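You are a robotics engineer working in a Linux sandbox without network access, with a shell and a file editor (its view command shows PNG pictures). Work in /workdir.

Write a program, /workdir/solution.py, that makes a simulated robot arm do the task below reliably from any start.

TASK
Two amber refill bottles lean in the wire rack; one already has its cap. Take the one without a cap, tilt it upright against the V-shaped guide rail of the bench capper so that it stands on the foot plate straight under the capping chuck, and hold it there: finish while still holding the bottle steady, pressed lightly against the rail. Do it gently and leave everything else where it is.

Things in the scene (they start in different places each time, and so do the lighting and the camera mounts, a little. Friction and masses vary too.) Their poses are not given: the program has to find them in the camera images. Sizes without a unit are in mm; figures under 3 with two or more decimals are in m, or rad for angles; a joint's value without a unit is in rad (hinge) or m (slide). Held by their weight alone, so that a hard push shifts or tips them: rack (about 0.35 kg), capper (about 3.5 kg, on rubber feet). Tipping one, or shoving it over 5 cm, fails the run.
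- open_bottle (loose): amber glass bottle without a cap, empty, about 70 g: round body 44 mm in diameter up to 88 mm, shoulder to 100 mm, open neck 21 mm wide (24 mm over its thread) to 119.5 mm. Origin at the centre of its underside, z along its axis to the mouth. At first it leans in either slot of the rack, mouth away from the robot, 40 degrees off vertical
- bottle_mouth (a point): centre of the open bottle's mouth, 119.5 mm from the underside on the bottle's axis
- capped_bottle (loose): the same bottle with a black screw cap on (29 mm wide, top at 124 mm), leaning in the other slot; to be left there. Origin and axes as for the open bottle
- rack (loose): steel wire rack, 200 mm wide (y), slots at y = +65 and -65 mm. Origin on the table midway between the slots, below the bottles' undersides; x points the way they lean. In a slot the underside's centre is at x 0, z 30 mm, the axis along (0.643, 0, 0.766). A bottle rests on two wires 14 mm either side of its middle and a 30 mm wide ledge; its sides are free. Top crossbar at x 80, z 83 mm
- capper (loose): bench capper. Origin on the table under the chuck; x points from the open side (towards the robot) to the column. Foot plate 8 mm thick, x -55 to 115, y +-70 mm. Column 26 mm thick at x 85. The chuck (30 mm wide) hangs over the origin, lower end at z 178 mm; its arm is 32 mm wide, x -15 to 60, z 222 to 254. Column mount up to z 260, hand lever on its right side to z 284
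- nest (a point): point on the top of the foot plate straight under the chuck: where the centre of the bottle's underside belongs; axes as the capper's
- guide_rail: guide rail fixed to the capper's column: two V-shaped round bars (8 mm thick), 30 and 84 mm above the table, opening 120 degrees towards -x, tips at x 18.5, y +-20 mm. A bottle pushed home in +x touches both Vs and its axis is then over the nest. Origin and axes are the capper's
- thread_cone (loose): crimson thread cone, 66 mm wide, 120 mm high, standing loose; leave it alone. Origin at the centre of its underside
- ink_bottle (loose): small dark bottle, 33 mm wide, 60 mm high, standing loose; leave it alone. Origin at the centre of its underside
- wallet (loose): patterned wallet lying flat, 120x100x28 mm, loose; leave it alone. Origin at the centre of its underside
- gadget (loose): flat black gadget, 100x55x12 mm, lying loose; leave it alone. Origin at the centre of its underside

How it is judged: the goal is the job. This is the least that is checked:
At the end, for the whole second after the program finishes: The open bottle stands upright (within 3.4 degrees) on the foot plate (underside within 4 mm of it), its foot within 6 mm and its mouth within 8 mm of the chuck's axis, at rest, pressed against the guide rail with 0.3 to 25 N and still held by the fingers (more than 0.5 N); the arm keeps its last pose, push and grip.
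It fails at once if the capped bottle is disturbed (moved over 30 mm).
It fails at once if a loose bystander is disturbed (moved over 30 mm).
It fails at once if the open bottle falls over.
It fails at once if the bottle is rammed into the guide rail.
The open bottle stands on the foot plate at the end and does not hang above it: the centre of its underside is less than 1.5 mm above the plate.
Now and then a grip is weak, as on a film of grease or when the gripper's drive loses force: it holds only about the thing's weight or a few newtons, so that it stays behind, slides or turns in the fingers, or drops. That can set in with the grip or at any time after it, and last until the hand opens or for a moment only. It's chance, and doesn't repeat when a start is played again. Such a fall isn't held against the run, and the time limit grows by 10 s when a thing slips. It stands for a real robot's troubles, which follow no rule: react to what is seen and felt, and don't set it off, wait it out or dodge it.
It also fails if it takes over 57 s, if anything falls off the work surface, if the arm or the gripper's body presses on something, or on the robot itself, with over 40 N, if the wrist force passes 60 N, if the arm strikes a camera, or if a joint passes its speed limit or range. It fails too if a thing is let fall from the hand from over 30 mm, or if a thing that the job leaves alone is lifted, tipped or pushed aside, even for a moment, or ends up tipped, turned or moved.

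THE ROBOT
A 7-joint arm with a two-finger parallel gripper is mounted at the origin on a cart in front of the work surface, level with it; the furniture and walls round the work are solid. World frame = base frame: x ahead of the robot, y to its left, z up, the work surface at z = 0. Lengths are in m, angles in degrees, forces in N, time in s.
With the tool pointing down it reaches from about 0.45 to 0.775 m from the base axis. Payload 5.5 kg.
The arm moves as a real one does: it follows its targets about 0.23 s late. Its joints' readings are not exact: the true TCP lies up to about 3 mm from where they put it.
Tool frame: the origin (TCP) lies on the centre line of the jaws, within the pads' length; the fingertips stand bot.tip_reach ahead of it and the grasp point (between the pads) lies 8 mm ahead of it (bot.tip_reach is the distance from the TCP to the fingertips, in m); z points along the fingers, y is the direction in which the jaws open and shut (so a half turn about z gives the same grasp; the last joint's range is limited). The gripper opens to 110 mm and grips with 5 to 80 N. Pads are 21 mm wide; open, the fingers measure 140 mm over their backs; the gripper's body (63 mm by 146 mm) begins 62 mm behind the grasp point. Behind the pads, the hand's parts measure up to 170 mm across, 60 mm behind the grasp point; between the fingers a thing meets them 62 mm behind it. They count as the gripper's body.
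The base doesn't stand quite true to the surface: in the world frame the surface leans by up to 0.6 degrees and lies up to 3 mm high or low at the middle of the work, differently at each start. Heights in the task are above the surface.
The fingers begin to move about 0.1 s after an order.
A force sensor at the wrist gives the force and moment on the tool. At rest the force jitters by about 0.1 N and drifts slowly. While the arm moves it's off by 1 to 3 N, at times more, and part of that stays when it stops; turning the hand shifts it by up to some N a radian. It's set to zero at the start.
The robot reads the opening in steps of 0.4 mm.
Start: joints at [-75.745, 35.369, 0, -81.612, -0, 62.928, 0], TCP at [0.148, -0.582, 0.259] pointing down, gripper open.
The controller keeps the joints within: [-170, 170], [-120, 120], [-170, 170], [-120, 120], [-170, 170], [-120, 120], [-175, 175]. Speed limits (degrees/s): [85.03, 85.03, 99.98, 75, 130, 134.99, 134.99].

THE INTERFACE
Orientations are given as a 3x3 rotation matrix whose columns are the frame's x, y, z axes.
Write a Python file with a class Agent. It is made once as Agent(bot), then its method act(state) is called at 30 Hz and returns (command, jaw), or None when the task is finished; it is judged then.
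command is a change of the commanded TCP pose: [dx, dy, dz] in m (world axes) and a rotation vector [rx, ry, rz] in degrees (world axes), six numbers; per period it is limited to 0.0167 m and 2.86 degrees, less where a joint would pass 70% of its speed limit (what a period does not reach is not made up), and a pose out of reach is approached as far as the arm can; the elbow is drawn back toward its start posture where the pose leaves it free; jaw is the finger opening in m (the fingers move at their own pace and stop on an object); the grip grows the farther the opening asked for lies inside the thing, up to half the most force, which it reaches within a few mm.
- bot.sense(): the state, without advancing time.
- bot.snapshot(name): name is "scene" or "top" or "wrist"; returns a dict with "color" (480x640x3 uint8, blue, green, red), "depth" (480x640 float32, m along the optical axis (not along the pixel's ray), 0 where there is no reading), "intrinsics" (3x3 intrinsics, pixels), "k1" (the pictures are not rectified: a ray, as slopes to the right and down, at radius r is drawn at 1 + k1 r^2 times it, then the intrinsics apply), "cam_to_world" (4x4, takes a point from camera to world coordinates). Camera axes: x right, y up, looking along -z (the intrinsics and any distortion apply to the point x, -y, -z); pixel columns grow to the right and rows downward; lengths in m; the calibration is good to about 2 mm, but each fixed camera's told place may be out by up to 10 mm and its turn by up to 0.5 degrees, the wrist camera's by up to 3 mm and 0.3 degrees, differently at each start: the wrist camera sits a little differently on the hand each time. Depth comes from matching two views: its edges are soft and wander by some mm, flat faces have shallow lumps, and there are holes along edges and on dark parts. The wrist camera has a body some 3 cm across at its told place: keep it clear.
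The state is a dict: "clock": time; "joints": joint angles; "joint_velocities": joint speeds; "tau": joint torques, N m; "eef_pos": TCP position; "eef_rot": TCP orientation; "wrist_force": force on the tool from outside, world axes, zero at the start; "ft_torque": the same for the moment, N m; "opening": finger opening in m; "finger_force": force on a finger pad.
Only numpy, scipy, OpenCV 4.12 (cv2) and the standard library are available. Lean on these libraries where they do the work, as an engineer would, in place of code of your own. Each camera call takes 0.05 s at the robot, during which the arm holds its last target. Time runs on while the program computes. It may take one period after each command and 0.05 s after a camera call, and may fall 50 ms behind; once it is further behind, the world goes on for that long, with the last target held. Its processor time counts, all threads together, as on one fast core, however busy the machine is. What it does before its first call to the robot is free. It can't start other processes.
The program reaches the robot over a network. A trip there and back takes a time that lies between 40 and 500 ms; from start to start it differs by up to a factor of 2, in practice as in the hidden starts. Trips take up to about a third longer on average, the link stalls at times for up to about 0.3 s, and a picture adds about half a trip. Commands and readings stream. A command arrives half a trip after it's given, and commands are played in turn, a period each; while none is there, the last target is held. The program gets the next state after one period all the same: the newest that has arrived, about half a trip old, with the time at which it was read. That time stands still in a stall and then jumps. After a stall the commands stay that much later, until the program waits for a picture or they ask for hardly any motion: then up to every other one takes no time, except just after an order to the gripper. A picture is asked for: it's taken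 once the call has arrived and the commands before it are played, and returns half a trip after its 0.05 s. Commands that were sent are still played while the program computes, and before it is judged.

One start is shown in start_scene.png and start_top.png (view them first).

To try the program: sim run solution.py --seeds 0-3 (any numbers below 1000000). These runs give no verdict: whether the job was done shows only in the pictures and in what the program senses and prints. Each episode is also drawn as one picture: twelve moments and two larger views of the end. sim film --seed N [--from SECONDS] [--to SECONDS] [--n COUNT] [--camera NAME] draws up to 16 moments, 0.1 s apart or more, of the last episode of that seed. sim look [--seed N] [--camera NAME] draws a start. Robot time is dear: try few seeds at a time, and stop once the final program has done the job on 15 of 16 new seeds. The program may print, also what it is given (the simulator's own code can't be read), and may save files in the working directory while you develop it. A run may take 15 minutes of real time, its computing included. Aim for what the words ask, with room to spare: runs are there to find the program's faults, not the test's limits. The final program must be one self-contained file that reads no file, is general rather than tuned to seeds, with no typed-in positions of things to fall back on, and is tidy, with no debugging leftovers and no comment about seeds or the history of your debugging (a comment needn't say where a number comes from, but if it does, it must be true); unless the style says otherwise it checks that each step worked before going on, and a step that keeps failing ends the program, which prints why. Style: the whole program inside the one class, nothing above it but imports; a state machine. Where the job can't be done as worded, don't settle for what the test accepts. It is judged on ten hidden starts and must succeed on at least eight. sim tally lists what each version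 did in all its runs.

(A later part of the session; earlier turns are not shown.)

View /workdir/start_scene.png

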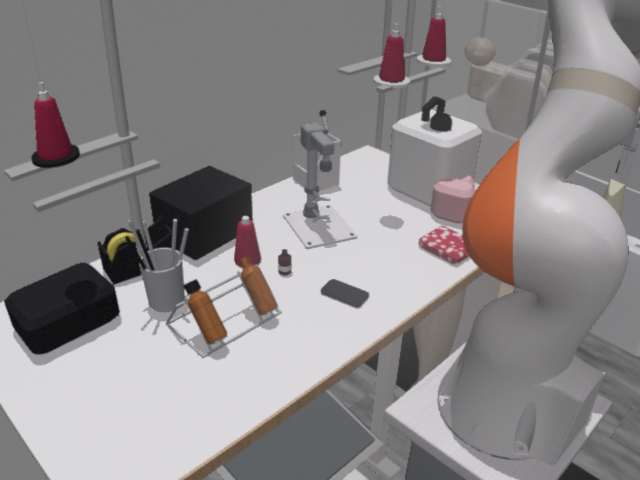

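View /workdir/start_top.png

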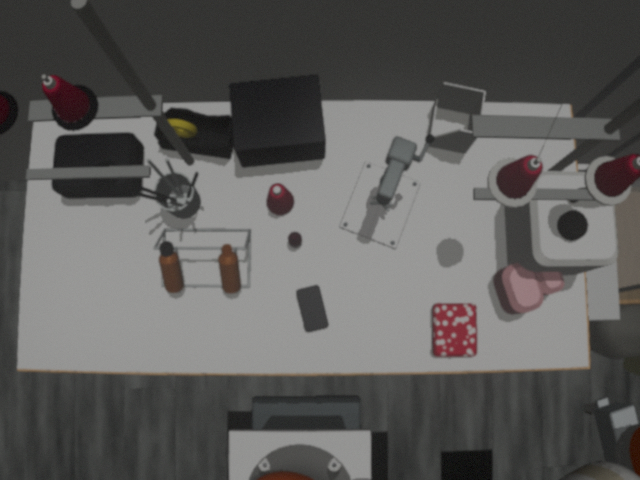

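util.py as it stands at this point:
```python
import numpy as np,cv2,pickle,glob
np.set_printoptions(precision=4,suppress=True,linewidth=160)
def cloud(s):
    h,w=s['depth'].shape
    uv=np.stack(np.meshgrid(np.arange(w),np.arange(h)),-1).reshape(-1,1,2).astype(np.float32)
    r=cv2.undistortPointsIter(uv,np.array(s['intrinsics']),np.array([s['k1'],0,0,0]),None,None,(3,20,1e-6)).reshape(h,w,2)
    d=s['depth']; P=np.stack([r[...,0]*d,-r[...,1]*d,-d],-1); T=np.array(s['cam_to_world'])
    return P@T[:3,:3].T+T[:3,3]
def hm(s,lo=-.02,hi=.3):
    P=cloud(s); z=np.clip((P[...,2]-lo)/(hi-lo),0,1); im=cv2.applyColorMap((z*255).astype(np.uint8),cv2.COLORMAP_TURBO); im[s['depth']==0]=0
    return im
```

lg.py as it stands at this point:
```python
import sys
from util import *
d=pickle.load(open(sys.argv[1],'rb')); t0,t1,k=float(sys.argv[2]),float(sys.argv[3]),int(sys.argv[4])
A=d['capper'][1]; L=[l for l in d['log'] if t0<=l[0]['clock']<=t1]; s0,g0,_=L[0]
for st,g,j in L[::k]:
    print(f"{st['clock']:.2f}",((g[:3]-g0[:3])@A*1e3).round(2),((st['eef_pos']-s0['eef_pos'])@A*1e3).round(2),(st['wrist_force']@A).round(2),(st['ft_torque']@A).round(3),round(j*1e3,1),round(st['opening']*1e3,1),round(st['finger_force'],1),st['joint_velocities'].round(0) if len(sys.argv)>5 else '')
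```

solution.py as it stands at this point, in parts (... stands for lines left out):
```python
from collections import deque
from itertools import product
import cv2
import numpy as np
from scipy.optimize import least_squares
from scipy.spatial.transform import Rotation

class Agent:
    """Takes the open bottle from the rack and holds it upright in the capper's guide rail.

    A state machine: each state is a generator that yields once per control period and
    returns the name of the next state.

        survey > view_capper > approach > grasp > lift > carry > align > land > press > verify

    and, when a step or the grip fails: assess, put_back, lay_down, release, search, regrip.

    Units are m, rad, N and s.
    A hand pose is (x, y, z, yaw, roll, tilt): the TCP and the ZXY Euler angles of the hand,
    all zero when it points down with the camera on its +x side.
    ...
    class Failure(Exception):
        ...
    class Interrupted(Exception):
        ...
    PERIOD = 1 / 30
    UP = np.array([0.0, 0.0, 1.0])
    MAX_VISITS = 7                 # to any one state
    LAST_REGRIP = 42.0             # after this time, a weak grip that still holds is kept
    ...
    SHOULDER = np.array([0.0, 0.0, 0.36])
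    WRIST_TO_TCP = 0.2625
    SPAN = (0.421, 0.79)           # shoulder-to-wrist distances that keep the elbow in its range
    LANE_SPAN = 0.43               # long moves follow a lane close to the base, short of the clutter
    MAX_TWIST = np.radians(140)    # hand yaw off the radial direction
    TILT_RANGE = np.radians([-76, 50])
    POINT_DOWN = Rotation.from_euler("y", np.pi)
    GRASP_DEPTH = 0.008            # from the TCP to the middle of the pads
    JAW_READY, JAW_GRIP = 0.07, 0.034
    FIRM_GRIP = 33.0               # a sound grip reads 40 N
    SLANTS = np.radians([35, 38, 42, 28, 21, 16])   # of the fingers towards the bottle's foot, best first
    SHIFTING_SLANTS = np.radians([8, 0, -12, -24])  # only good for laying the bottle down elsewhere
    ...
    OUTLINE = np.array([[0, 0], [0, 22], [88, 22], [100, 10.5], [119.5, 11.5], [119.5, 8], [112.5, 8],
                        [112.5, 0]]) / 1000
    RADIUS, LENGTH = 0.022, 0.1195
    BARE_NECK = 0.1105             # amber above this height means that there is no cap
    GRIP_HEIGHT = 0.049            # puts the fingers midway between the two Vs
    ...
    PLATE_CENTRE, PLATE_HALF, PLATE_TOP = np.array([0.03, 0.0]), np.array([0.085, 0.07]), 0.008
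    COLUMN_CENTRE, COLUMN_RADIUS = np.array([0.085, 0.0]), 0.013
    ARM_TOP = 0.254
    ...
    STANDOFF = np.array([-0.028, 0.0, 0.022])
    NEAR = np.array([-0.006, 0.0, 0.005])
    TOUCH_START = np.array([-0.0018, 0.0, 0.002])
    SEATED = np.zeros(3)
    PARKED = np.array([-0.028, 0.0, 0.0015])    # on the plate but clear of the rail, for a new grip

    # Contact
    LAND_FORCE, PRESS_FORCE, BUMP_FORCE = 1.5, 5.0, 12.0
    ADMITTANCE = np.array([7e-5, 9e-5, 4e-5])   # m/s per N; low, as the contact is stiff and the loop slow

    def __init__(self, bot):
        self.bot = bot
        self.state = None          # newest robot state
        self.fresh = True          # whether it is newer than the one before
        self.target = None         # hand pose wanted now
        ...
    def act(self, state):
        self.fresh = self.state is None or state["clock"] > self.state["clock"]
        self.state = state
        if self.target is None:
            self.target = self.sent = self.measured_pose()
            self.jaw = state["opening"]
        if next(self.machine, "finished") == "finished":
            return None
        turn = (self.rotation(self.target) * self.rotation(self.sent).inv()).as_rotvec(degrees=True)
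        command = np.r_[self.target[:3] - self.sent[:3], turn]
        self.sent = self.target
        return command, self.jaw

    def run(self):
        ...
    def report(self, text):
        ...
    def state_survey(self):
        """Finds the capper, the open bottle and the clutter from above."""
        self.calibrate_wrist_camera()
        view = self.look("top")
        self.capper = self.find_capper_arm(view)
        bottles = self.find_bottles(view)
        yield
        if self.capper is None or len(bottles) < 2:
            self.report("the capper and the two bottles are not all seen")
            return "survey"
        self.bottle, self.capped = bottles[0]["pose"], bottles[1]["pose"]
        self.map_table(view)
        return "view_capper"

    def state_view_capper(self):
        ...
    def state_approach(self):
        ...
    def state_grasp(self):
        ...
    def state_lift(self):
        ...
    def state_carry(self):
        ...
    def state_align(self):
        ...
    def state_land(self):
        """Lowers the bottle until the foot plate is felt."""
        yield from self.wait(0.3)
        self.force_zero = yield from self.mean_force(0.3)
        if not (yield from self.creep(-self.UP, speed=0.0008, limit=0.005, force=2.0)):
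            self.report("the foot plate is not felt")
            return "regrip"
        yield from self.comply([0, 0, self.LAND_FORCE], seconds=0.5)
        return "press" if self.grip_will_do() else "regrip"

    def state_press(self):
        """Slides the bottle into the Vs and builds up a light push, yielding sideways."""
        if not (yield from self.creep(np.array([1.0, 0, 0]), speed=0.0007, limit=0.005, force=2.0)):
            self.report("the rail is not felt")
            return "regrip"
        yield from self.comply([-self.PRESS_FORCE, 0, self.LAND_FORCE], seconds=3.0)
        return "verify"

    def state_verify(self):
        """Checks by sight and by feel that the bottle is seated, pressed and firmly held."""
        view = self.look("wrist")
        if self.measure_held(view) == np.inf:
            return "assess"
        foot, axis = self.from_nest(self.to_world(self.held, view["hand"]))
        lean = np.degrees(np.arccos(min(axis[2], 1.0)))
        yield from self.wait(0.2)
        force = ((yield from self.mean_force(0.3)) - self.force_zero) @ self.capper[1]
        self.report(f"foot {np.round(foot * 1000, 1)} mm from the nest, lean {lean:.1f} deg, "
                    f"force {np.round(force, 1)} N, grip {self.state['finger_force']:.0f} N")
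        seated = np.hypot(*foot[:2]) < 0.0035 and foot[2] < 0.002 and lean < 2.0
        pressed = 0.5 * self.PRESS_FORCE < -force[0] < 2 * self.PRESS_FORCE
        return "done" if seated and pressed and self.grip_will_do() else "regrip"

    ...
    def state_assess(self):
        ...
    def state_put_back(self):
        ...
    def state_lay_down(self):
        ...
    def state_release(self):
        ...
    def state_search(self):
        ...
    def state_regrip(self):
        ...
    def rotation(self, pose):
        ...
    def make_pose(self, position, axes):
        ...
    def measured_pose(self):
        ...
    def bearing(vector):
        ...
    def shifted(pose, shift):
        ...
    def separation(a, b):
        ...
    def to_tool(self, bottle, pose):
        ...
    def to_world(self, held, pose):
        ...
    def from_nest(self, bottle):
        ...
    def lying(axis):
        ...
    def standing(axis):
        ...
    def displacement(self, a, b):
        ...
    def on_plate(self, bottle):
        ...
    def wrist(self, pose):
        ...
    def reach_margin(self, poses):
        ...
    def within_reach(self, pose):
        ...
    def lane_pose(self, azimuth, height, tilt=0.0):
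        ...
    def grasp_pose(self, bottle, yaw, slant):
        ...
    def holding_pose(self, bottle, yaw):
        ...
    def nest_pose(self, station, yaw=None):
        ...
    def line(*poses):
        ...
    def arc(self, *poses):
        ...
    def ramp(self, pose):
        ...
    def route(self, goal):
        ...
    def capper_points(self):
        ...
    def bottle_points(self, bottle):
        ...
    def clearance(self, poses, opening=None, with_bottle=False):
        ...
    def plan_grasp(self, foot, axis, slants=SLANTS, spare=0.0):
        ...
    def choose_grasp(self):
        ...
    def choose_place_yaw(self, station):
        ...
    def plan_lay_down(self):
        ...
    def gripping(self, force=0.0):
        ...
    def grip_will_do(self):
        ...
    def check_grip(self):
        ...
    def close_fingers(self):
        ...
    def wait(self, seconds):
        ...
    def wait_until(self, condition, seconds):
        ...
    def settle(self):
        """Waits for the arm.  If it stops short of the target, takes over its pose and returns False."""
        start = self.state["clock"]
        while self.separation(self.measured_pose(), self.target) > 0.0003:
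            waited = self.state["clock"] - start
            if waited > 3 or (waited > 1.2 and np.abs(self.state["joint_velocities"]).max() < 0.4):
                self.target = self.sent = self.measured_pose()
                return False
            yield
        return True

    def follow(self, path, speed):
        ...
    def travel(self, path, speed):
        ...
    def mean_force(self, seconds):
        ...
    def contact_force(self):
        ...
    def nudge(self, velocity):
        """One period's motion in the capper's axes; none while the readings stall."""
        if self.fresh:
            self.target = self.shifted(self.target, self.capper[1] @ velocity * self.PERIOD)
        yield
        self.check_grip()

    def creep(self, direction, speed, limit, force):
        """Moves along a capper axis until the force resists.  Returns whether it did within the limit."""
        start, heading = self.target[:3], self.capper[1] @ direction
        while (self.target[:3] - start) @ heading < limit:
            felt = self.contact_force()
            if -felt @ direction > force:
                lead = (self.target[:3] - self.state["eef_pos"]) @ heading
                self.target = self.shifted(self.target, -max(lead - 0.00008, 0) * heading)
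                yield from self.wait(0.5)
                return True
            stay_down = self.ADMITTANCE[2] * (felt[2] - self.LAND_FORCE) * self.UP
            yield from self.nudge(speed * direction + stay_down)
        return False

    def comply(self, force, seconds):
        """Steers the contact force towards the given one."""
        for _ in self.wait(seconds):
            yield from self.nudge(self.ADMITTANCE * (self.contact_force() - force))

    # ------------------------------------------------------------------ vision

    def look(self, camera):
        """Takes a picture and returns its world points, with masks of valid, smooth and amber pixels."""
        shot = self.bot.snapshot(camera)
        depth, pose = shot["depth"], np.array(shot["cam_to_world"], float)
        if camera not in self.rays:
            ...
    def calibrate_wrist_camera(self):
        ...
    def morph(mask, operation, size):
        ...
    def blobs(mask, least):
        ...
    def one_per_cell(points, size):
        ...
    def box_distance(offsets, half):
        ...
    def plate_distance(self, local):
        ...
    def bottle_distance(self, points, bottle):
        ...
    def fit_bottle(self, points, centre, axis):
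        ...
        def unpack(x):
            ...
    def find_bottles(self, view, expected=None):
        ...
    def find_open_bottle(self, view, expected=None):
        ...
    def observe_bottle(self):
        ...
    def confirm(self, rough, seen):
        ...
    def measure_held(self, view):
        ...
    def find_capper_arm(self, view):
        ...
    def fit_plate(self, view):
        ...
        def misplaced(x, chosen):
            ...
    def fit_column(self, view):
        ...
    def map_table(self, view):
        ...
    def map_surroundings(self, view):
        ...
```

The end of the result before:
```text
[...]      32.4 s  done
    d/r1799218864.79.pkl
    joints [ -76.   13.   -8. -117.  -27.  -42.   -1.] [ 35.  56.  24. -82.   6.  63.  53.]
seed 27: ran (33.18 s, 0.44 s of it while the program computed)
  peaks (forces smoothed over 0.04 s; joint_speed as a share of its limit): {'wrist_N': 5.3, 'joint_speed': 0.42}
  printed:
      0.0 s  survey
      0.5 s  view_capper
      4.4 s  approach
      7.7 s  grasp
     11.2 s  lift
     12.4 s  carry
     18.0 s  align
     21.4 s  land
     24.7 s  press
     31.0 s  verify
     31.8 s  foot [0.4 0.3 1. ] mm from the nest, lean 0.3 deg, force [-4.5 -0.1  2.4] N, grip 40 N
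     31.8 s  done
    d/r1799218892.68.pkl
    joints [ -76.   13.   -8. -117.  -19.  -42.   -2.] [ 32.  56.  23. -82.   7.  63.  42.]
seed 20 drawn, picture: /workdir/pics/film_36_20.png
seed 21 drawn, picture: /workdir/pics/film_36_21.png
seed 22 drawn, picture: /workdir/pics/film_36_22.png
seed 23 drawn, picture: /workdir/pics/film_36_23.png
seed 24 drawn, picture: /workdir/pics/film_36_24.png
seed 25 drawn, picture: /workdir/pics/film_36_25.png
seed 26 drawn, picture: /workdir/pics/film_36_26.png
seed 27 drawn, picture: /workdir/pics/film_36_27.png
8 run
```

```bash
cd /workdir; python3 - <<'E'
from util import *
from solution import Agent
for f in sorted(glob.glob('d/r17992187[0-9]*')+glob.glob('d/r17992188*')):
    d=pickle.load(open(f,'rb')); S=d['shots']
    class B:
        def snapshot(s,n): return S[s.k][2]
    b=B(); a=Agent(b); b.k=0; a.state=d['log'][0][0]; a.calibrate_wrist_camera(); a.capper=d['capper']
    o=[]
    for b.k in(len(S)-3,len(S)-1):
        o.append(a.fit_column(a.look('wrist'))[0])
    T={}
    for t,m in d['msgs']: T.setdefault(m,t)
    F=np.array([l[0]['wrist_force'] for l in d['log'] if T['lift']-1.6<l[0]['clock']<T['lift']+.25]); 
    # crossbar shift between hover and lift pictures
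    cb=[]
    for b.k in(3,4):
        v=a.look('wrist'); P=v['points'][v['smooth']&~a.morph(v['amber'],cv2.MORPH_DILATE,15)]
        if b.k==3: bt=a.find_open_bottle(v); x=bt[1]*[1,1,0]; x/=np.linalg.norm(x); y=np.cross([0,0,1],x)
        L=(P-bt[0])@np.c_[x,y,[0,0,1]]; m=(abs(L[:,0]-.08)<.012)&(abs(L[:,2]-.053)<.012)&(abs(L[:,1])<.06); Q=L[m]
        cb.append([np.median(Q[:,0]),np.median(Q[:,2]),Q[:,1].min(),Q[:,1].max()] if len(Q) else [np.nan]*4)
    print(f[-10:],'column shift',((o[1]-o[0])*1e3).round(1),'grasp dF',(F-F[:10].mean(0))[np.abs(F-F[:10].mean(0)).sum(1).argmax()].round(1),'crossbar',(np.diff(cb,axis=0)*1e3).round(1))
E
python3 lg.py d/r1799218796.76.pkl 10.8 14 4; sim film --seed 26 --from 11 --to 18 --n 16 --camera scene
```

View /workdir/pics/film_36_21.png

```text
769.13.pkl column shift [ 0.1  0.4 -0. ] grasp dF [-1.1  0.2  1.6] crossbar [[0.5 0.4 0.1 0. ]]
770.95.pkl column shift [ 0.2  0.4 -0. ] grasp dF [-1.2  0.1 -0.6] crossbar [[ 0.4  0.1 -0.6 -0. ]]
774.59.pkl column shift [ 0.   0.4 -0. ] grasp dF [-1.   0.3 -1. ] crossbar [[-0.2  0.4  0.1  0.1]]
796.76.pkl column shift [ 0.1  0.3 -0. ] grasp dF [-0.3 -0.9  1.1] crossbar [[-0.   0.1 -0.   0.1]]
850.70.pkl column shift [-0.1  0.3 -0. ] grasp dF [-1.  -0.6  1. ] crossbar [[-0.3  0.3 -0.6 -0. ]]
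864.79.pkl column shift [ 0.3  0.2 -0. ] grasp dF [ 0.2 -0.8  1.2] crossbar [[ 0.5  0.1  0.  -0.5]]
868.32.pkl column shift [-0.1 -0.  -0. ] grasp dF [ 1.1 -0.2 -0.6] crossbar [[-0.3 -0.1 -0.9  0.1]]
892.68.pkl column shift [ 0.1  0.4 -0. ] grasp dF [-1.3  0.9  1.9] crossbar [[ 0.   0.5 -0.   0.4]]
10.81 [0. 0. 0.] [0. 0. 0.] [ 0.11 -0.37  0.01] [-0.089  0.365  0.013] 47.5 61.6 0.0 
10.94 [0. 0. 0.] [ 0. -0. -0.] [ 0.43 -0.4   0.25] [-0.08   0.373  0.007] 41.5 55.8 0.0 
11.07 [0. 0. 0.] [ 0.  0. -0.] [ 0.15 -0.15  0.35] [-0.085  0.365  0.013] 35.5 49.5 0.0 
11.21 [0. 0. 0.] [-0.   -0.02 -0.  ] [-0.24 -1.08  1.36] [-0.202  0.382 -0.019] 34.0 43.7 23.8 
11.34 [-0.02 -0.    0.07] [ 0.01 -0.03  0.01] [-0.14 -0.92  1.11] [-0.152  0.381 -0.001] 34.0 43.3 40.0 
11.47 [-0.47 -0.11  1.64] [ 0.   -0.04 -0.  ] [ 0.13 -0.74  0.42] [-0.181  0.351 -0.013] 34.0 44.1 3.3 
11.61 [-1.85 -0.44  6.45] [ 0.   -0.04  0.01] [ 0.31 -0.39  0.24] [-0.182  0.337 -0.007] 34.0 44.1 2.6 
11.74 [-3.39 -0.82 11.83] [-0.16 -0.07  0.46] [ 0.68 -0.24 -0.49] [-0.117  0.36  -0.008] 34.0 44.1 2.6 
11.88 [-4.06 -0.98 14.18] [-0.81 -0.22  2.72] [ 0.64 -0.96 -0.11] [-0.105  0.361  0.   ] 34.0 44.1 2.6 
12.01 [-4.12 -0.99 14.39] [-2.   -0.51  6.97] [-0.41 -0.25  0.03] [-0.131  0.381 -0.015] 34.0 44.1 2.6 
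12.13 [-4.12 -0.99 14.39] [-3.07 -0.75 10.83] [ 0.04 -0.33  0.29] [-0.12   0.367 -0.011] 34.0 44.1 2.6 
12.28 [-4.12 -0.99 14.39] [-3.75 -0.92 13.21] [ 0.17 -0.29 -0.46] [-0.098  0.365  0.002] 34.0 44.1 2.6 
12.40 [-4.12 -0.99 14.39] [-3.99 -0.97 13.98] [-0.2  -0.21 -0.04] [-0.105  0.372 -0.012] 34.0 44.1 2.6 
12.82 [-4.12 -0.99 14.39] [-4.11 -0.99 14.37] [ 0.02 -0.5  -0.2 ] [-0.081  0.359  0.014] 34.0 44.1 2.6 
12.95 [-4.12 -0.99 14.39] [-4.12 -0.99 14.38] [-0.15 -0.41 -0.18] [-0.082  0.368 -0.002] 34.0 44.1 2.6 
13.07 [-4.12 -0.99 14.39] [-4.12 -0.99 14.38] [-0.04 -0.17 -0.31] [-0.085  0.358  0.004] 34.0 44.1 2.6 
13.21 [-4.12 -0.99 14.39] [-4.12 -1.   14.38] [-0.04 -0.36 -0.18] [-0.076  0.361  0.001] 34.0 44.1 2.6 
13.35 [-4.12 -0.99 14.39] [-4.11 -0.99 14.39] [-0.22 -0.18 -0.1 ] [-0.09   0.362  0.007] 70.0 44.1 2.6 
13.48 [-4.12 -0.99 14.39] [-4.11 -0.99 14.39] [-0.09 -0.41 -0.28] [-0.079  0.36   0.008] 70.0 44.1 2.6 
13.62 [-4.12 -0.99 14.39] [-4.11 -1.   14.39] [ 0.02 -0.45  0.12] [-0.084  0.377  0.012] 70.0 61.6 0.0 
picture: /workdir/pics/part_4_26.png
```

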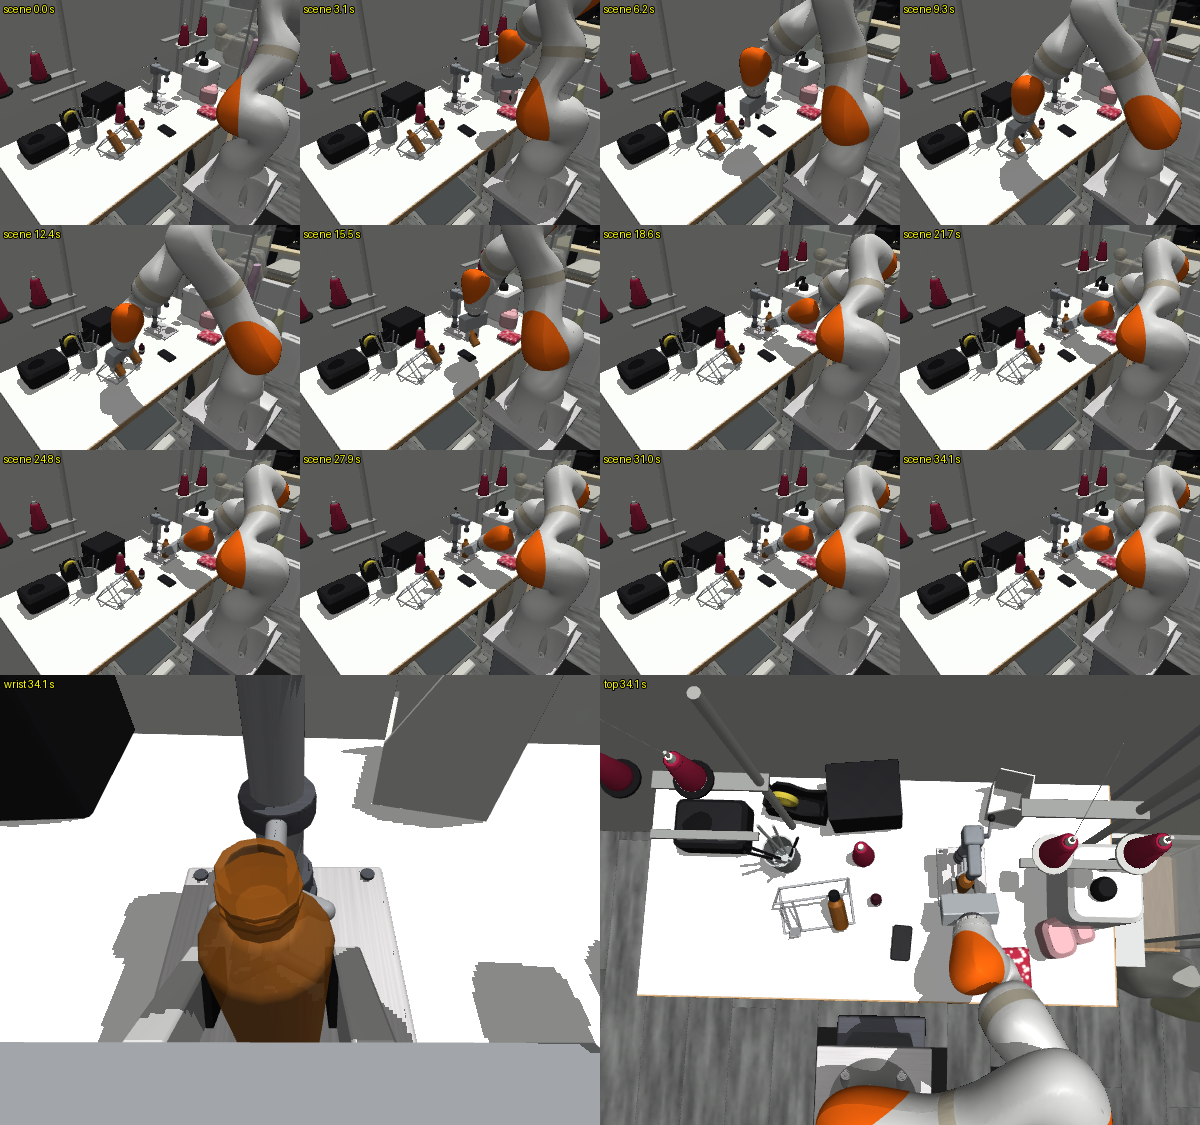

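```bash
cd /workdir; python3 - <<'E'
s=open('solution.py').read()
def rep(a,b):
    global s
    assert s.count(a)==1,a
    s=s.replace(a,b)
def between(a,b,new):
    global s
    i=s.index(a); j=s.index(b,i); s=s[:i]+new+s[j:]
between('''        start = self.state["clock"]''','''                self.target = self.sent''','''        start = moving = self.state["clock"]
        while self.separation(self.measured_pose(), self.target) > 0.0003:
            now = self.state["clock"]
            if now < start + 0.8 or np.abs(self.state["joint_velocities"]).max() > 0.5:
                moving = now
            if now > start + 3 or (now > moving + 0.5 and now > start + 1.3):
''')
rep("if now < start + 0.8 or np.abs","if np.abs")
between("    def creep(","    # ------------------------------------------------------------------ vision",'''    def creep(self, direction, speed):
        """Moves along a capper axis until it meets resistance.  Returns False if none comes, or the grip fades."""
        start, heading = self.target[:3], self.capper[1] @ direction
        grip = deque([True], maxlen=15)
        while (self.target[:3] - start) @ heading < self.CREEP_LIMIT and any(grip):
            felt = self.contact_force()
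            if -felt @ direction > self.TOUCH_FORCE:
                lead = (self.target[:3] - self.state["eef_pos"]) @ heading   # ordered, but not yet done
                self.target = self.shifted(self.target, -max(lead - 0.00008, 0) * heading)
                yield from self.wait(0.5)
                return True
            stay_down = self.ADMITTANCE[2] * (felt[2] - self.LAND_FORCE) * self.UP
            yield from self.nudge(speed * direction + stay_down)
            grip.append(self.grip_will_do())
        return False

    def comply(self, force, seconds):
        """Steers the contact force towards the given one, until it is close or the time is up."""
        errors = deque(maxlen=12)
        for _ in self.wait(seconds):
            errors.append(self.contact_force() - force)
            if len(errors) == errors.maxlen and np.abs(np.mean(errors, axis=0)).max() < 0.7:
                return
            yield from self.nudge(self.ADMITTANCE * errors[-1])

''')
rep("speed=0.0008, limit=0.005, force=2.0","speed=0.0008"); rep("speed=0.0007, limit=0.005, force=2.0","speed=0.0007")
rep("seconds=3.0","seconds=4.5")
rep("    LAND_FORCE, PRESS_FORCE, BUMP_FORCE = 1.5, 5.0, 12.0\n","    TOUCH_FORCE, LAND_FORCE, PRESS_FORCE, BUMP_FORCE = 2.0, 1.5, 5.0, 12.0\n    CREEP_LIMIT = 0.005\n")
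rep("pressed = 0.5 * self.PRESS_FORCE < -force[0]","pressed = self.TOUCH_FORCE < -force[0]")
rep('"the foot plate is not felt"','"the foot plate is not felt, or the grip is weak"'); rep('"the rail is not felt"','"the rail is not felt, or the grip is weak"')
open('solution.py','w').write(s)
E
cat > sv.py <<'E'
import numpy as np
ns={}; exec(compile(open('/workdir/solution.py').read(),'solution.py','exec'),ns)
class Agent(ns['Agent']):
    def report(s,t):
        if t not in('survey','view_capper','done'): print('!!',t)
    def find_bottles(s,v,e=None):
        r=super().find_bottles(v,e); s.ex=[round(float(x['extent']),3) for x in r]; return r
    def state_view_capper(s):
        s.jaw=.07; s.choose_grasp(); room=s.clearance(np.linspace(*s.grasp,3),.07); s.held=s.to_tool(s.bottle,s.grasp[1]); s.target=s.grasp[1]; ok=s.choose_place_yaw(s.SEATED); s.target=s.sent
        print('R',s.ex,'shift %.1f room %.0f slant %.0f nest r %.3f yaw %.0f bottle r %.3f'%(s.mount_shift[1]*1e3,room*1e3,np.degrees(np.arcsin(-s.held[1][2])),np.hypot(*s.capper[0][:2]),np.degrees(s.bearing(s.capper[1][:,0])),np.hypot(*s.bottle[0][:2])),ok,ok and round(np.degrees(s.place_yaw-s.bearing(s.capper[1][:,0]))))
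        yield
        return 'done'
E
sim run sv.py --seeds 100-139 | grep -E "R |!!|Error|stopped"
```

```bash
cd /workdir; sed -n 1,330p solution.py
```

```text
    R [0.107, 0.092] shift -0.9 room 28 slant 35 nest r 0.624 yaw -11 bottle r 0.511 True -30
    R [0.11, 0.097] shift -0.3 room 24 slant 35 nest r 0.645 yaw -11 bottle r 0.531 True 6
    R [0.12, 0.087] shift -1.1 room 28 slant 35 nest r 0.669 yaw -7 bottle r 0.544 True 0
    R [0.106, 0.098] shift 0.8 room 15 slant 35 nest r 0.676 yaw -5 bottle r 0.510 True 0
    R [0.111, 0.1] shift -1.4 room 16 slant 35 nest r 0.627 yaw -16 bottle r 0.481 True 18
    R [0.108, 0.095] shift 2.1 room 13 slant 35 nest r 0.659 yaw -10 bottle r 0.584 True 0
    R [0.107, 0.103] shift -0.1 room 16 slant 35 nest r 0.654 yaw -10 bottle r 0.537 True 0
    R [0.111, 0.1] shift 0.3 room 24 slant 35 nest r 0.665 yaw 4 bottle r 0.519 True 0
    R [0.106, 0.096] shift -0.8 room 23 slant 35 nest r 0.636 yaw -26 bottle r 0.496 True -12
    R [0.109, 0.089] shift 2.2 room 25 slant 35 nest r 0.667 yaw -9 bottle r 0.500 True 0
    R [0.111, 0.1] shift -0.4 room 24 slant 35 nest r 0.618 yaw 1 bottle r 0.490 True 12
    R [0.108, 0.099] shift -0.0 room 19 slant 35 nest r 0.681 yaw 2 bottle r 0.477 True 0
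    R [0.121, 0.097] shift 1.2 room 16 slant 35 nest r 0.625 yaw -16 bottle r 0.553 True -24
    R [0.106, 0.095] shift -0.4 room 15 slant 35 nest r 0.645 yaw -23 bottle r 0.509 True -6
    R [0.108, 0.096] shift -0.5 room 13 slant 35 nest r 0.642 yaw -12 bottle r 0.515 True 12
    R [0.1, 0.097] shift -0.6 room 15 slant 35 nest r 0.631 yaw -14 bottle r 0.544 True 18
    R [0.109, 0.09] shift -2.1 room 19 slant 35 nest r 0.645 yaw -9 bottle r 0.523 True 6
    R [0.106, 0.093] shift -0.4 room 21 slant 35 nest r 0.620 yaw -18 bottle r 0.535 True -30
    R [0.11, 0.097] shift -1.5 room 27 slant 35 nest r 0.656 yaw 3 bottle r 0.518 True 0
    R [0.108, 0.096] shift 0.0 room 28 slant 35 nest r 0.631 yaw -4 bottle r 0.535 True 6
    R [0.106, 0.093] shift -2.0 room 25 slant 35 nest r 0.657 yaw -13 bottle r 0.521 True 0
    R [0.103, 0.099] shift 1.2 room 21 slant 35 nest r 0.644 yaw -11 bottle r 0.502 True 12
    R [0.105, 0.097] shift -0.1 room 25 slant 35 nest r 0.610 yaw -18 bottle r 0.472 True -30
    R [0.105, 0.094] shift -1.0 room 18 slant 35 nest r 0.631 yaw -17 bottle r 0.548 True -18
    R [0.114, 0.095] shift -0.4 room 16 slant 35 nest r 0.667 yaw -6 bottle r 0.578 True 0
    R [0.116, 0.09] shift 0.6 room 13 slant 35 nest r 0.668 yaw -19 bottle r 0.526 True 0
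    R [0.108, 0.091] shift -1.6 room 21 slant 35 nest r 0.646 yaw 6 bottle r 0.494 True 0
    R [0.105, 0.089] shift -1.3 room 18 slant 35 nest r 0.638 yaw -1 bottle r 0.484 True 0
    R [0.111, 0.096] shift 1.2 room 30 slant 35 nest r 0.629 yaw 0 bottle r 0.548 True 6
    R [0.114, 0.097] shift -1.8 room 23 slant 35 nest r 0.657 yaw -15 bottle r 0.505 True 0
    R [0.102, 0.097] shift 2.1 room 27 slant 35 nest r 0.664 yaw -9 bottle r 0.487 True 0
    R [0.11, 0.091] shift -1.7 room 24 slant 35 nest r 0.616 yaw -9 bottle r 0.501 True 24
    R [0.112, 0.094] shift 0.7 room 26 slant 35 nest r 0.677 yaw 3 bottle r 0.521 True 0
    R [0.108, 0.093] shift -0.6 room 28 slant 35 nest r 0.655 yaw -23 bottle r 0.543 True 0
    R [0.107, 0.09] shift -2.6 room 23 slant 35 nest r 0.630 yaw -26 bottle r 0.500 True -12
    R [0.11, 0.094] shift -1.5 room 19 slant 35 nest r 0.644 yaw -9 bottle r 0.510 True 0
    R [0.107, 0.091] shift -2.9 room 21 slant 35 nest r 0.675 yaw -19 bottle r 0.514 True 0
    R [0.108, 0.096] shift 0.4 room 28 slant 35 nest r 0.641 yaw -15 bottle r 0.520 True 12
    R [0.108, 0.091] shift -4.1 room 23 slant 35 nest r 0.673 yaw -21 bottle r 0.530 True 0
    R [0.104, 0.088] shift -1.4 room 20 slant 35 nest r 0.700 yaw -17 bottle r 0.543 True 0
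```

```text
from collections import deque
from itertools import product

import cv2
import numpy as np
from scipy.optimize import least_squares
from scipy.spatial.transform import Rotation


class Agent:
    """Takes the open bottle from the rack and holds it upright in the capper's guide rail.

    A state machine: each state is a generator that yields once per control period and
    returns the name of the next state.

        survey > view_capper > approach > grasp > lift > carry > align > land > press > verify

    and, when a step or the grip fails: assess, put_back, lay_down, release, search, regrip.

    Units are m, rad, N and s.
    A hand pose is (x, y, z, yaw, roll, tilt): the TCP and the ZXY Euler angles of the hand,
    all zero when it points down with the camera on its +x side.
    A bottle pose is (foot, axis): the centre of the underside and the direction to the mouth.
    """

    class Failure(Exception):
        """The job cannot go on."""

    class Interrupted(Exception):
        """A move was cut short by a bump or by the loss of the bottle."""

    PERIOD = 1 / 30
    UP = np.array([0.0, 0.0, 1.0])
    MAX_VISITS = 7                 # to any one state
    LAST_REGRIP = 42.0             # after this time, a weak grip that still holds is kept

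    # Arm and hand
    SHOULDER = np.array([0.0, 0.0, 0.36])
    WRIST_TO_TCP = 0.2625
    SPAN = (0.421, 0.79)           # shoulder-to-wrist distances that keep the elbow in its range
    LANE_SPAN = 0.43               # long moves follow a lane close to the base, short of the clutter
    MAX_TWIST = np.radians(140)    # hand yaw off the radial direction
    TILT_RANGE = np.radians([-76, 50])
    POINT_DOWN = Rotation.from_euler("y", np.pi)
    GRASP_DEPTH = 0.008            # from the TCP to the middle of the pads
    JAW_READY, JAW_GRIP = 0.07, 0.034
    FIRM_GRIP = 33.0               # a sound grip reads 40 N
    SLANTS = np.radians([35, 38, 42, 28, 21, 16])   # of the fingers towards the bottle's foot, best first
    SHIFTING_SLANTS = np.radians([8, 0, -12, -24])  # only good for laying the bottle down elsewhere

    # Bottle; its outline is (height, radius) from the underside round to the inside of the mouth
    OUTLINE = np.array([[0, 0], [0, 22], [88, 22], [100, 10.5], [119.5, 11.5], [119.5, 8], [112.5, 8],
                        [112.5, 0]]) / 1000
    RADIUS, LENGTH = 0.022, 0.1195
    BARE_NECK = 0.1105             # amber above this height means that there is no cap
    GRIP_HEIGHT = 0.049            # puts the fingers midway between the two Vs

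    # Capper, in its own frame
    PLATE_CENTRE, PLATE_HALF, PLATE_TOP = np.array([0.03, 0.0]), np.array([0.085, 0.07]), 0.008
    COLUMN_CENTRE, COLUMN_RADIUS = np.array([0.085, 0.0]), 0.013
    ARM_TOP = 0.254

    # Stations of the bottle's foot, from the nest
    STANDOFF = np.array([-0.028, 0.0, 0.022])
    NEAR = np.array([-0.006, 0.0, 0.005])
    TOUCH_START = np.array([-0.0018, 0.0, 0.002])
    SEATED = np.zeros(3)
    PARKED = np.array([-0.028, 0.0, 0.0015])    # on the plate but clear of the rail, for a new grip

    # Contact
    TOUCH_FORCE, LAND_FORCE, PRESS_FORCE, BUMP_FORCE = 2.0, 1.5, 5.0, 12.0
    CREEP_LIMIT = 0.005
    ADMITTANCE = np.array([7e-5, 9e-5, 4e-5])   # m/s per N; low, as the contact is stiff and the loop slow

    def __init__(self, bot):
        self.bot = bot
        self.state = None          # newest robot state
        self.fresh = True          # whether it is newer than the one before
        self.target = None         # hand pose wanted now
        self.sent = None           # hand pose the commands so far add up to
        self.jaw = None
        self.force_zero = None
        self.rays = {}             # per camera: each pixel's ray at unit depth
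        self.mount = None          # told pose of the wrist camera in the tool frame
        self.mount_shift = np.zeros(3)
        self.clutter = None        # obstacle points other than the capper and the bottles
        self.free_spots = None     # clear places on the table
        self.capper = None         # (origin, axes)
        self.capped = None         # pose of the capped bottle
        self.bottle = None         # where the open bottle last rested
        self.confirmed = False     # whether its bare neck has been seen from close by
        self.held = None           # its pose in the tool frame while it is held
        self.grasp = None          # (hover pose, grasp pose)
        self.place_yaw = None      # hand yaw at the nest
        self.machine = self.run()

    def act(self, state):
        self.fresh = self.state is None or state["clock"] > self.state["clock"]
        self.state = state
        if self.target is None:
            self.target = self.sent = self.measured_pose()
            self.jaw = state["opening"]
        if next(self.machine, "finished") == "finished":
            return None
        turn = (self.rotation(self.target) * self.rotation(self.sent).inv()).as_rotvec(degrees=True)
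        command = np.r_[self.target[:3] - self.sent[:3], turn]
        self.sent = self.target
        return command, self.jaw

    def run(self):
        name, visits = "survey", {}
        try:
            while name != "done":
                visits[name] = visits.get(name, 0) + 1
                if visits[name] > self.MAX_VISITS:
                    raise self.Failure("this step keeps failing")
                self.report(name)
                try:
                    name = yield from getattr(self, "state_" + name)()
                except self.Interrupted as reason:
                    if self.held is None and name != "grasp":
                        raise self.Failure(reason)
                    self.report(reason)
                    name = "release" if self.held is None else "assess"
            self.report("done")
        except self.Failure as reason:
            self.report(f"giving up in '{name}': {reason}")

    def report(self, text):
        print(f"{self.state['clock']:5.1f} s  {text}")

    # ------------------------------------------------------------------ states: the job

    def state_survey(self):
        """Finds the capper, the open bottle and the clutter from above."""
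        self.calibrate_wrist_camera()
        view = self.look("top")
        self.capper = self.find_capper_arm(view)
        bottles = self.find_bottles(view)
        yield
        if self.capper is None or len(bottles) < 2:
            self.report("the capper and the two bottles are not all seen")
            return "survey"
        self.bottle, self.capped = bottles[0]["pose"], bottles[1]["pose"]
        self.map_table(view)
        return "view_capper"

    def state_view_capper(self):
        """Measures the foot plate from close by, on the way to the rack."""
        self.jaw = self.JAW_READY
        pose = self.lane_pose(self.bearing(self.capper[0]), height=0.13, tilt=np.radians(-17))
        yield from self.travel(self.route(pose), speed=0.33)
        capper = self.fit_plate(self.look("wrist"))
        if capper is None:
            self.report("the foot plate is not recognised")
            return "view_capper"
        self.capper = capper
        return "approach"

    def state_approach(self):
        """Hovers by the bottle and measures it from close by."""
        self.jaw = self.JAW_READY
        self.choose_grasp()
        yield from self.travel(self.route(self.grasp[0]), speed=0.28)
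        if not (yield from self.observe_bottle()):
            self.report("the open bottle is not where it was expected")
            if self.confirmed:
                return "search"
            self.bottle, self.capped = self.capped, self.bottle
            return "approach"
        self.choose_grasp()
        return "grasp" if self.separation(self.target, self.grasp[0]) < 0.05 else "approach"

    def state_grasp(self):
        """Moves the fingers round the bottle and closes them."""
        hover, grasp = self.grasp
        via = [grasp + 0.6 * (hover - grasp)] if self.separation(self.target, grasp) > 0.02 else []
        yield from self.travel(self.line(self.target, *via, grasp), speed=0.06)
        if not (yield from self.close_fingers()):
            self.report("no firm grip on the bottle")
            return "release"
        self.held = self.to_tool(self.bottle, self.target)
        return "align" if self.on_plate(self.bottle) else "lift"

    def state_lift(self):
        """Lifts the bottle just clear and checks that it came along."""
        away = 1.5 * self.UP - 0.5 * self.bottle[1]
        pose = self.within_reach(self.shifted(self.target, 0.015 * away / np.linalg.norm(away)))
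        yield from self.travel(self.line(self.target, pose), speed=0.05)
        if self.measure_held(self.look("wrist")) > 0.005 or not self.gripping(self.FIRM_GRIP):
            self.report("the bottle did not follow the hand, or the grip is weak")
            return "put_back"
        return "carry"

    def state_carry(self):
        """Carries the bottle to just before the rail, tilting it upright on the way in."""
        if not (self.choose_place_yaw(self.SEATED) or self.choose_place_yaw(self.PARKED)):
            self.report("the bottle cannot be stood on the foot plate as it is held")
            return "lay_down"
        yield from self.travel(self.route(self.nest_pose(self.STANDOFF)), speed=0.17)
        return "align"

    def state_align(self):
        """Measures bottle and capper in the same pictures and brings the foot next to the nest."""
        for station in (self.NEAR, self.TOUCH_START):
            view = self.look("wrist")
            slip = self.measure_held(view)
            if slip == np.inf:
                return "assess"
            self.capper = self.fit_plate(view) or self.capper
            self.capper = self.fit_column(view) or self.capper
            if slip > 0.004:
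                self.report(f"the bottle moved {slip * 1000:.0f} mm in the fingers")
                return "regrip"
            if not self.choose_place_yaw(self.SEATED):
                self.report("the bottle cannot be brought to the rail as it is held")
                return "regrip"
            yield from self.travel(self.line(self.target, self.nest_pose(station)), speed=0.03)
        return "land"

    def state_land(self):
        """Lowers the bottle until the foot plate is felt."""
        yield from self.wait(0.3)
        self.force_zero = yield from self.mean_force(0.3)
        if not (yield from self.creep(-self.UP, speed=0.0008)):
            self.report("the foot plate is not felt, or the grip is weak")
            return "regrip"
        yield from self.comply([0, 0, self.LAND_FORCE], seconds=0.5)
        return "press" if self.grip_will_do() else "regrip"

    def state_press(self):
        """Slides the bottle into the Vs and builds up a light push, yielding sideways."""
        if not (yield from self.creep(np.array([1.0, 0, 0]), speed=0.0007)):
            self.report("the rail is not felt, or the grip is weak")
            return "regrip"
        yield from self.comply([-self.PRESS_FORCE, 0, self.LAND_FORCE], seconds=4.5)
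        return "verify"

    def state_verify(self):
        """Checks by sight and by feel that the bottle is seated, pressed and firmly held."""
        view = self.look("wrist")
        if self.measure_held(view) == np.inf:
            return "assess"
        foot, axis = self.from_nest(self.to_world(self.held, view["hand"]))
        lean = np.degrees(np.arccos(min(axis[2], 1.0)))
        yield from self.wait(0.2)
        force = ((yield from self.mean_force(0.3)) - self.force_zero) @ self.capper[1]
        self.report(f"foot {np.round(foot * 1000, 1)} mm from the nest, lean {lean:.1f} deg, "
                    f"force {np.round(force, 1)} N, grip {self.state['finger_force']:.0f} N")
        seated = np.hypot(*foot[:2]) < 0.0035 and foot[2] < 0.002 and lean < 2.0
        pressed = self.TOUCH_FORCE < -force[0] < 2 * self.PRESS_FORCE
        return "done" if seated and pressed and self.grip_will_do() else "regrip"

    # ------------------------------------------------------------------ states: recovery

    def state_assess(self):
        """Finds out whether the bottle is still in the hand."""
        yield from self.settle()
        if not (self.gripping() and self.measure_held(self.look("wrist")) < np.inf):
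            return "release"
        foot, axis = self.to_world(self.held, self.target)
        if self.on_plate((foot, axis)):
            return "regrip"
        return "put_back" if np.linalg.norm(foot - self.bottle[0]) < 0.025 else "carry"

    def state_put_back(self):
        """Lowers the bottle to where it was picked up, for a new grip."""
        if self.gripping():
            foot, _ = self.to_world(self.held, self.target)
            drop = np.clip(foot[2] - self.bottle[0][2] - 0.003, 0, 0.015)
            back = self.grasp[1] - self.target
            yield from self.travel(self.line(self.target, self.target + back * drop / 0.015), speed=0.03)
        return "release"

    def state_lay_down(self):
        """Lays the bottle on a clear spot of the table, pointing so that it can be gripped properly."""
        pose = self.plan_lay_down()
        above = self.within_reach(self.shifted(pose, 0.03 * self.UP))
        yield from self.travel(self.route(above), speed=0.22)
        yield from self.travel(self.line(above, pose), speed=0.05)
        self.bottle = self.to_world(self.held, pose)
        return "release"

    def state_release(self):
        """Opens the hand and looks for the bottle nearby."""
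        self.held, self.jaw = None, self.JAW_READY
        yield from self.wait_until(lambda: self.state["opening"] > self.JAW_READY - 0.003, 1.5)
        if not (yield from self.observe_bottle()):
            return "search"
        self.choose_grasp()
        return "grasp" if self.separation(self.target, self.grasp[1]) < 0.02 else "approach"

    def state_search(self):
        """Looks for the bottle with every camera; failing that, moves the hand up, or else aside."""
        for camera in ("wrist", "top", "scene"):
            seen = self.find_open_bottle(self.look(camera))
            if seen is not None:
                before, self.bottle = self.bottle, seen
                if self.displacement(before, seen) < 0.02:
                    return "approach"
                yield from self.wait(0.5)   # it may still be rolling
                return "search"
        azimuth = self.bearing(self.target)
        if self.target[2] > 0.2:
            azimuth = azimuth - 0.7 if azimuth > -0.6 else 0.5
        yield from self.travel(self.route(self.lane_pose(azimuth, 0.21)), speed=0.33)
        return "search"

    def state_regrip(self):
        """Lets the bottle stand on the foot plate and centres the fingers on it for a new grip."""
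        if self.measure_held(self.look("wrist")) == np.inf:
            return "assess"
        if self.on_plate(self.to_world(self.held, self.target)):
            eased = self.shifted(self.target, self.capper[1] @ [-0.0007, 0, 0.0002])
            yield from self.follow(self.line(self.target, eased), speed=0.01)
        elif self.choose_place_yaw(self.PARKED):
            yield from self.travel(self.arc(self.target, self.nest_pose(self.PARKED)), speed=0.04)
        else:
            return "lay_down"
        self.bottle = self.to_world(self.held, self.target)
        self.held, self.jaw = None, 2 * self.RADIUS + 0.014
        yield from self.wait_until(lambda: self.state["opening"] > self.jaw - 0.002, 1.5)
        yield from self.wait(0.3)
        seen = self.find_open_bottle(self.look("wrist"), self.bottle)
        if seen is not None and self.on_plate(seen):
            self.bottle = seen
            for slant in self.SLANTS[:3]:
                pose = self.grasp_pose(seen, self.target[3], slant)
                if self.reach_margin(pose) > 0:
                    self.grasp = self.target, pose
```

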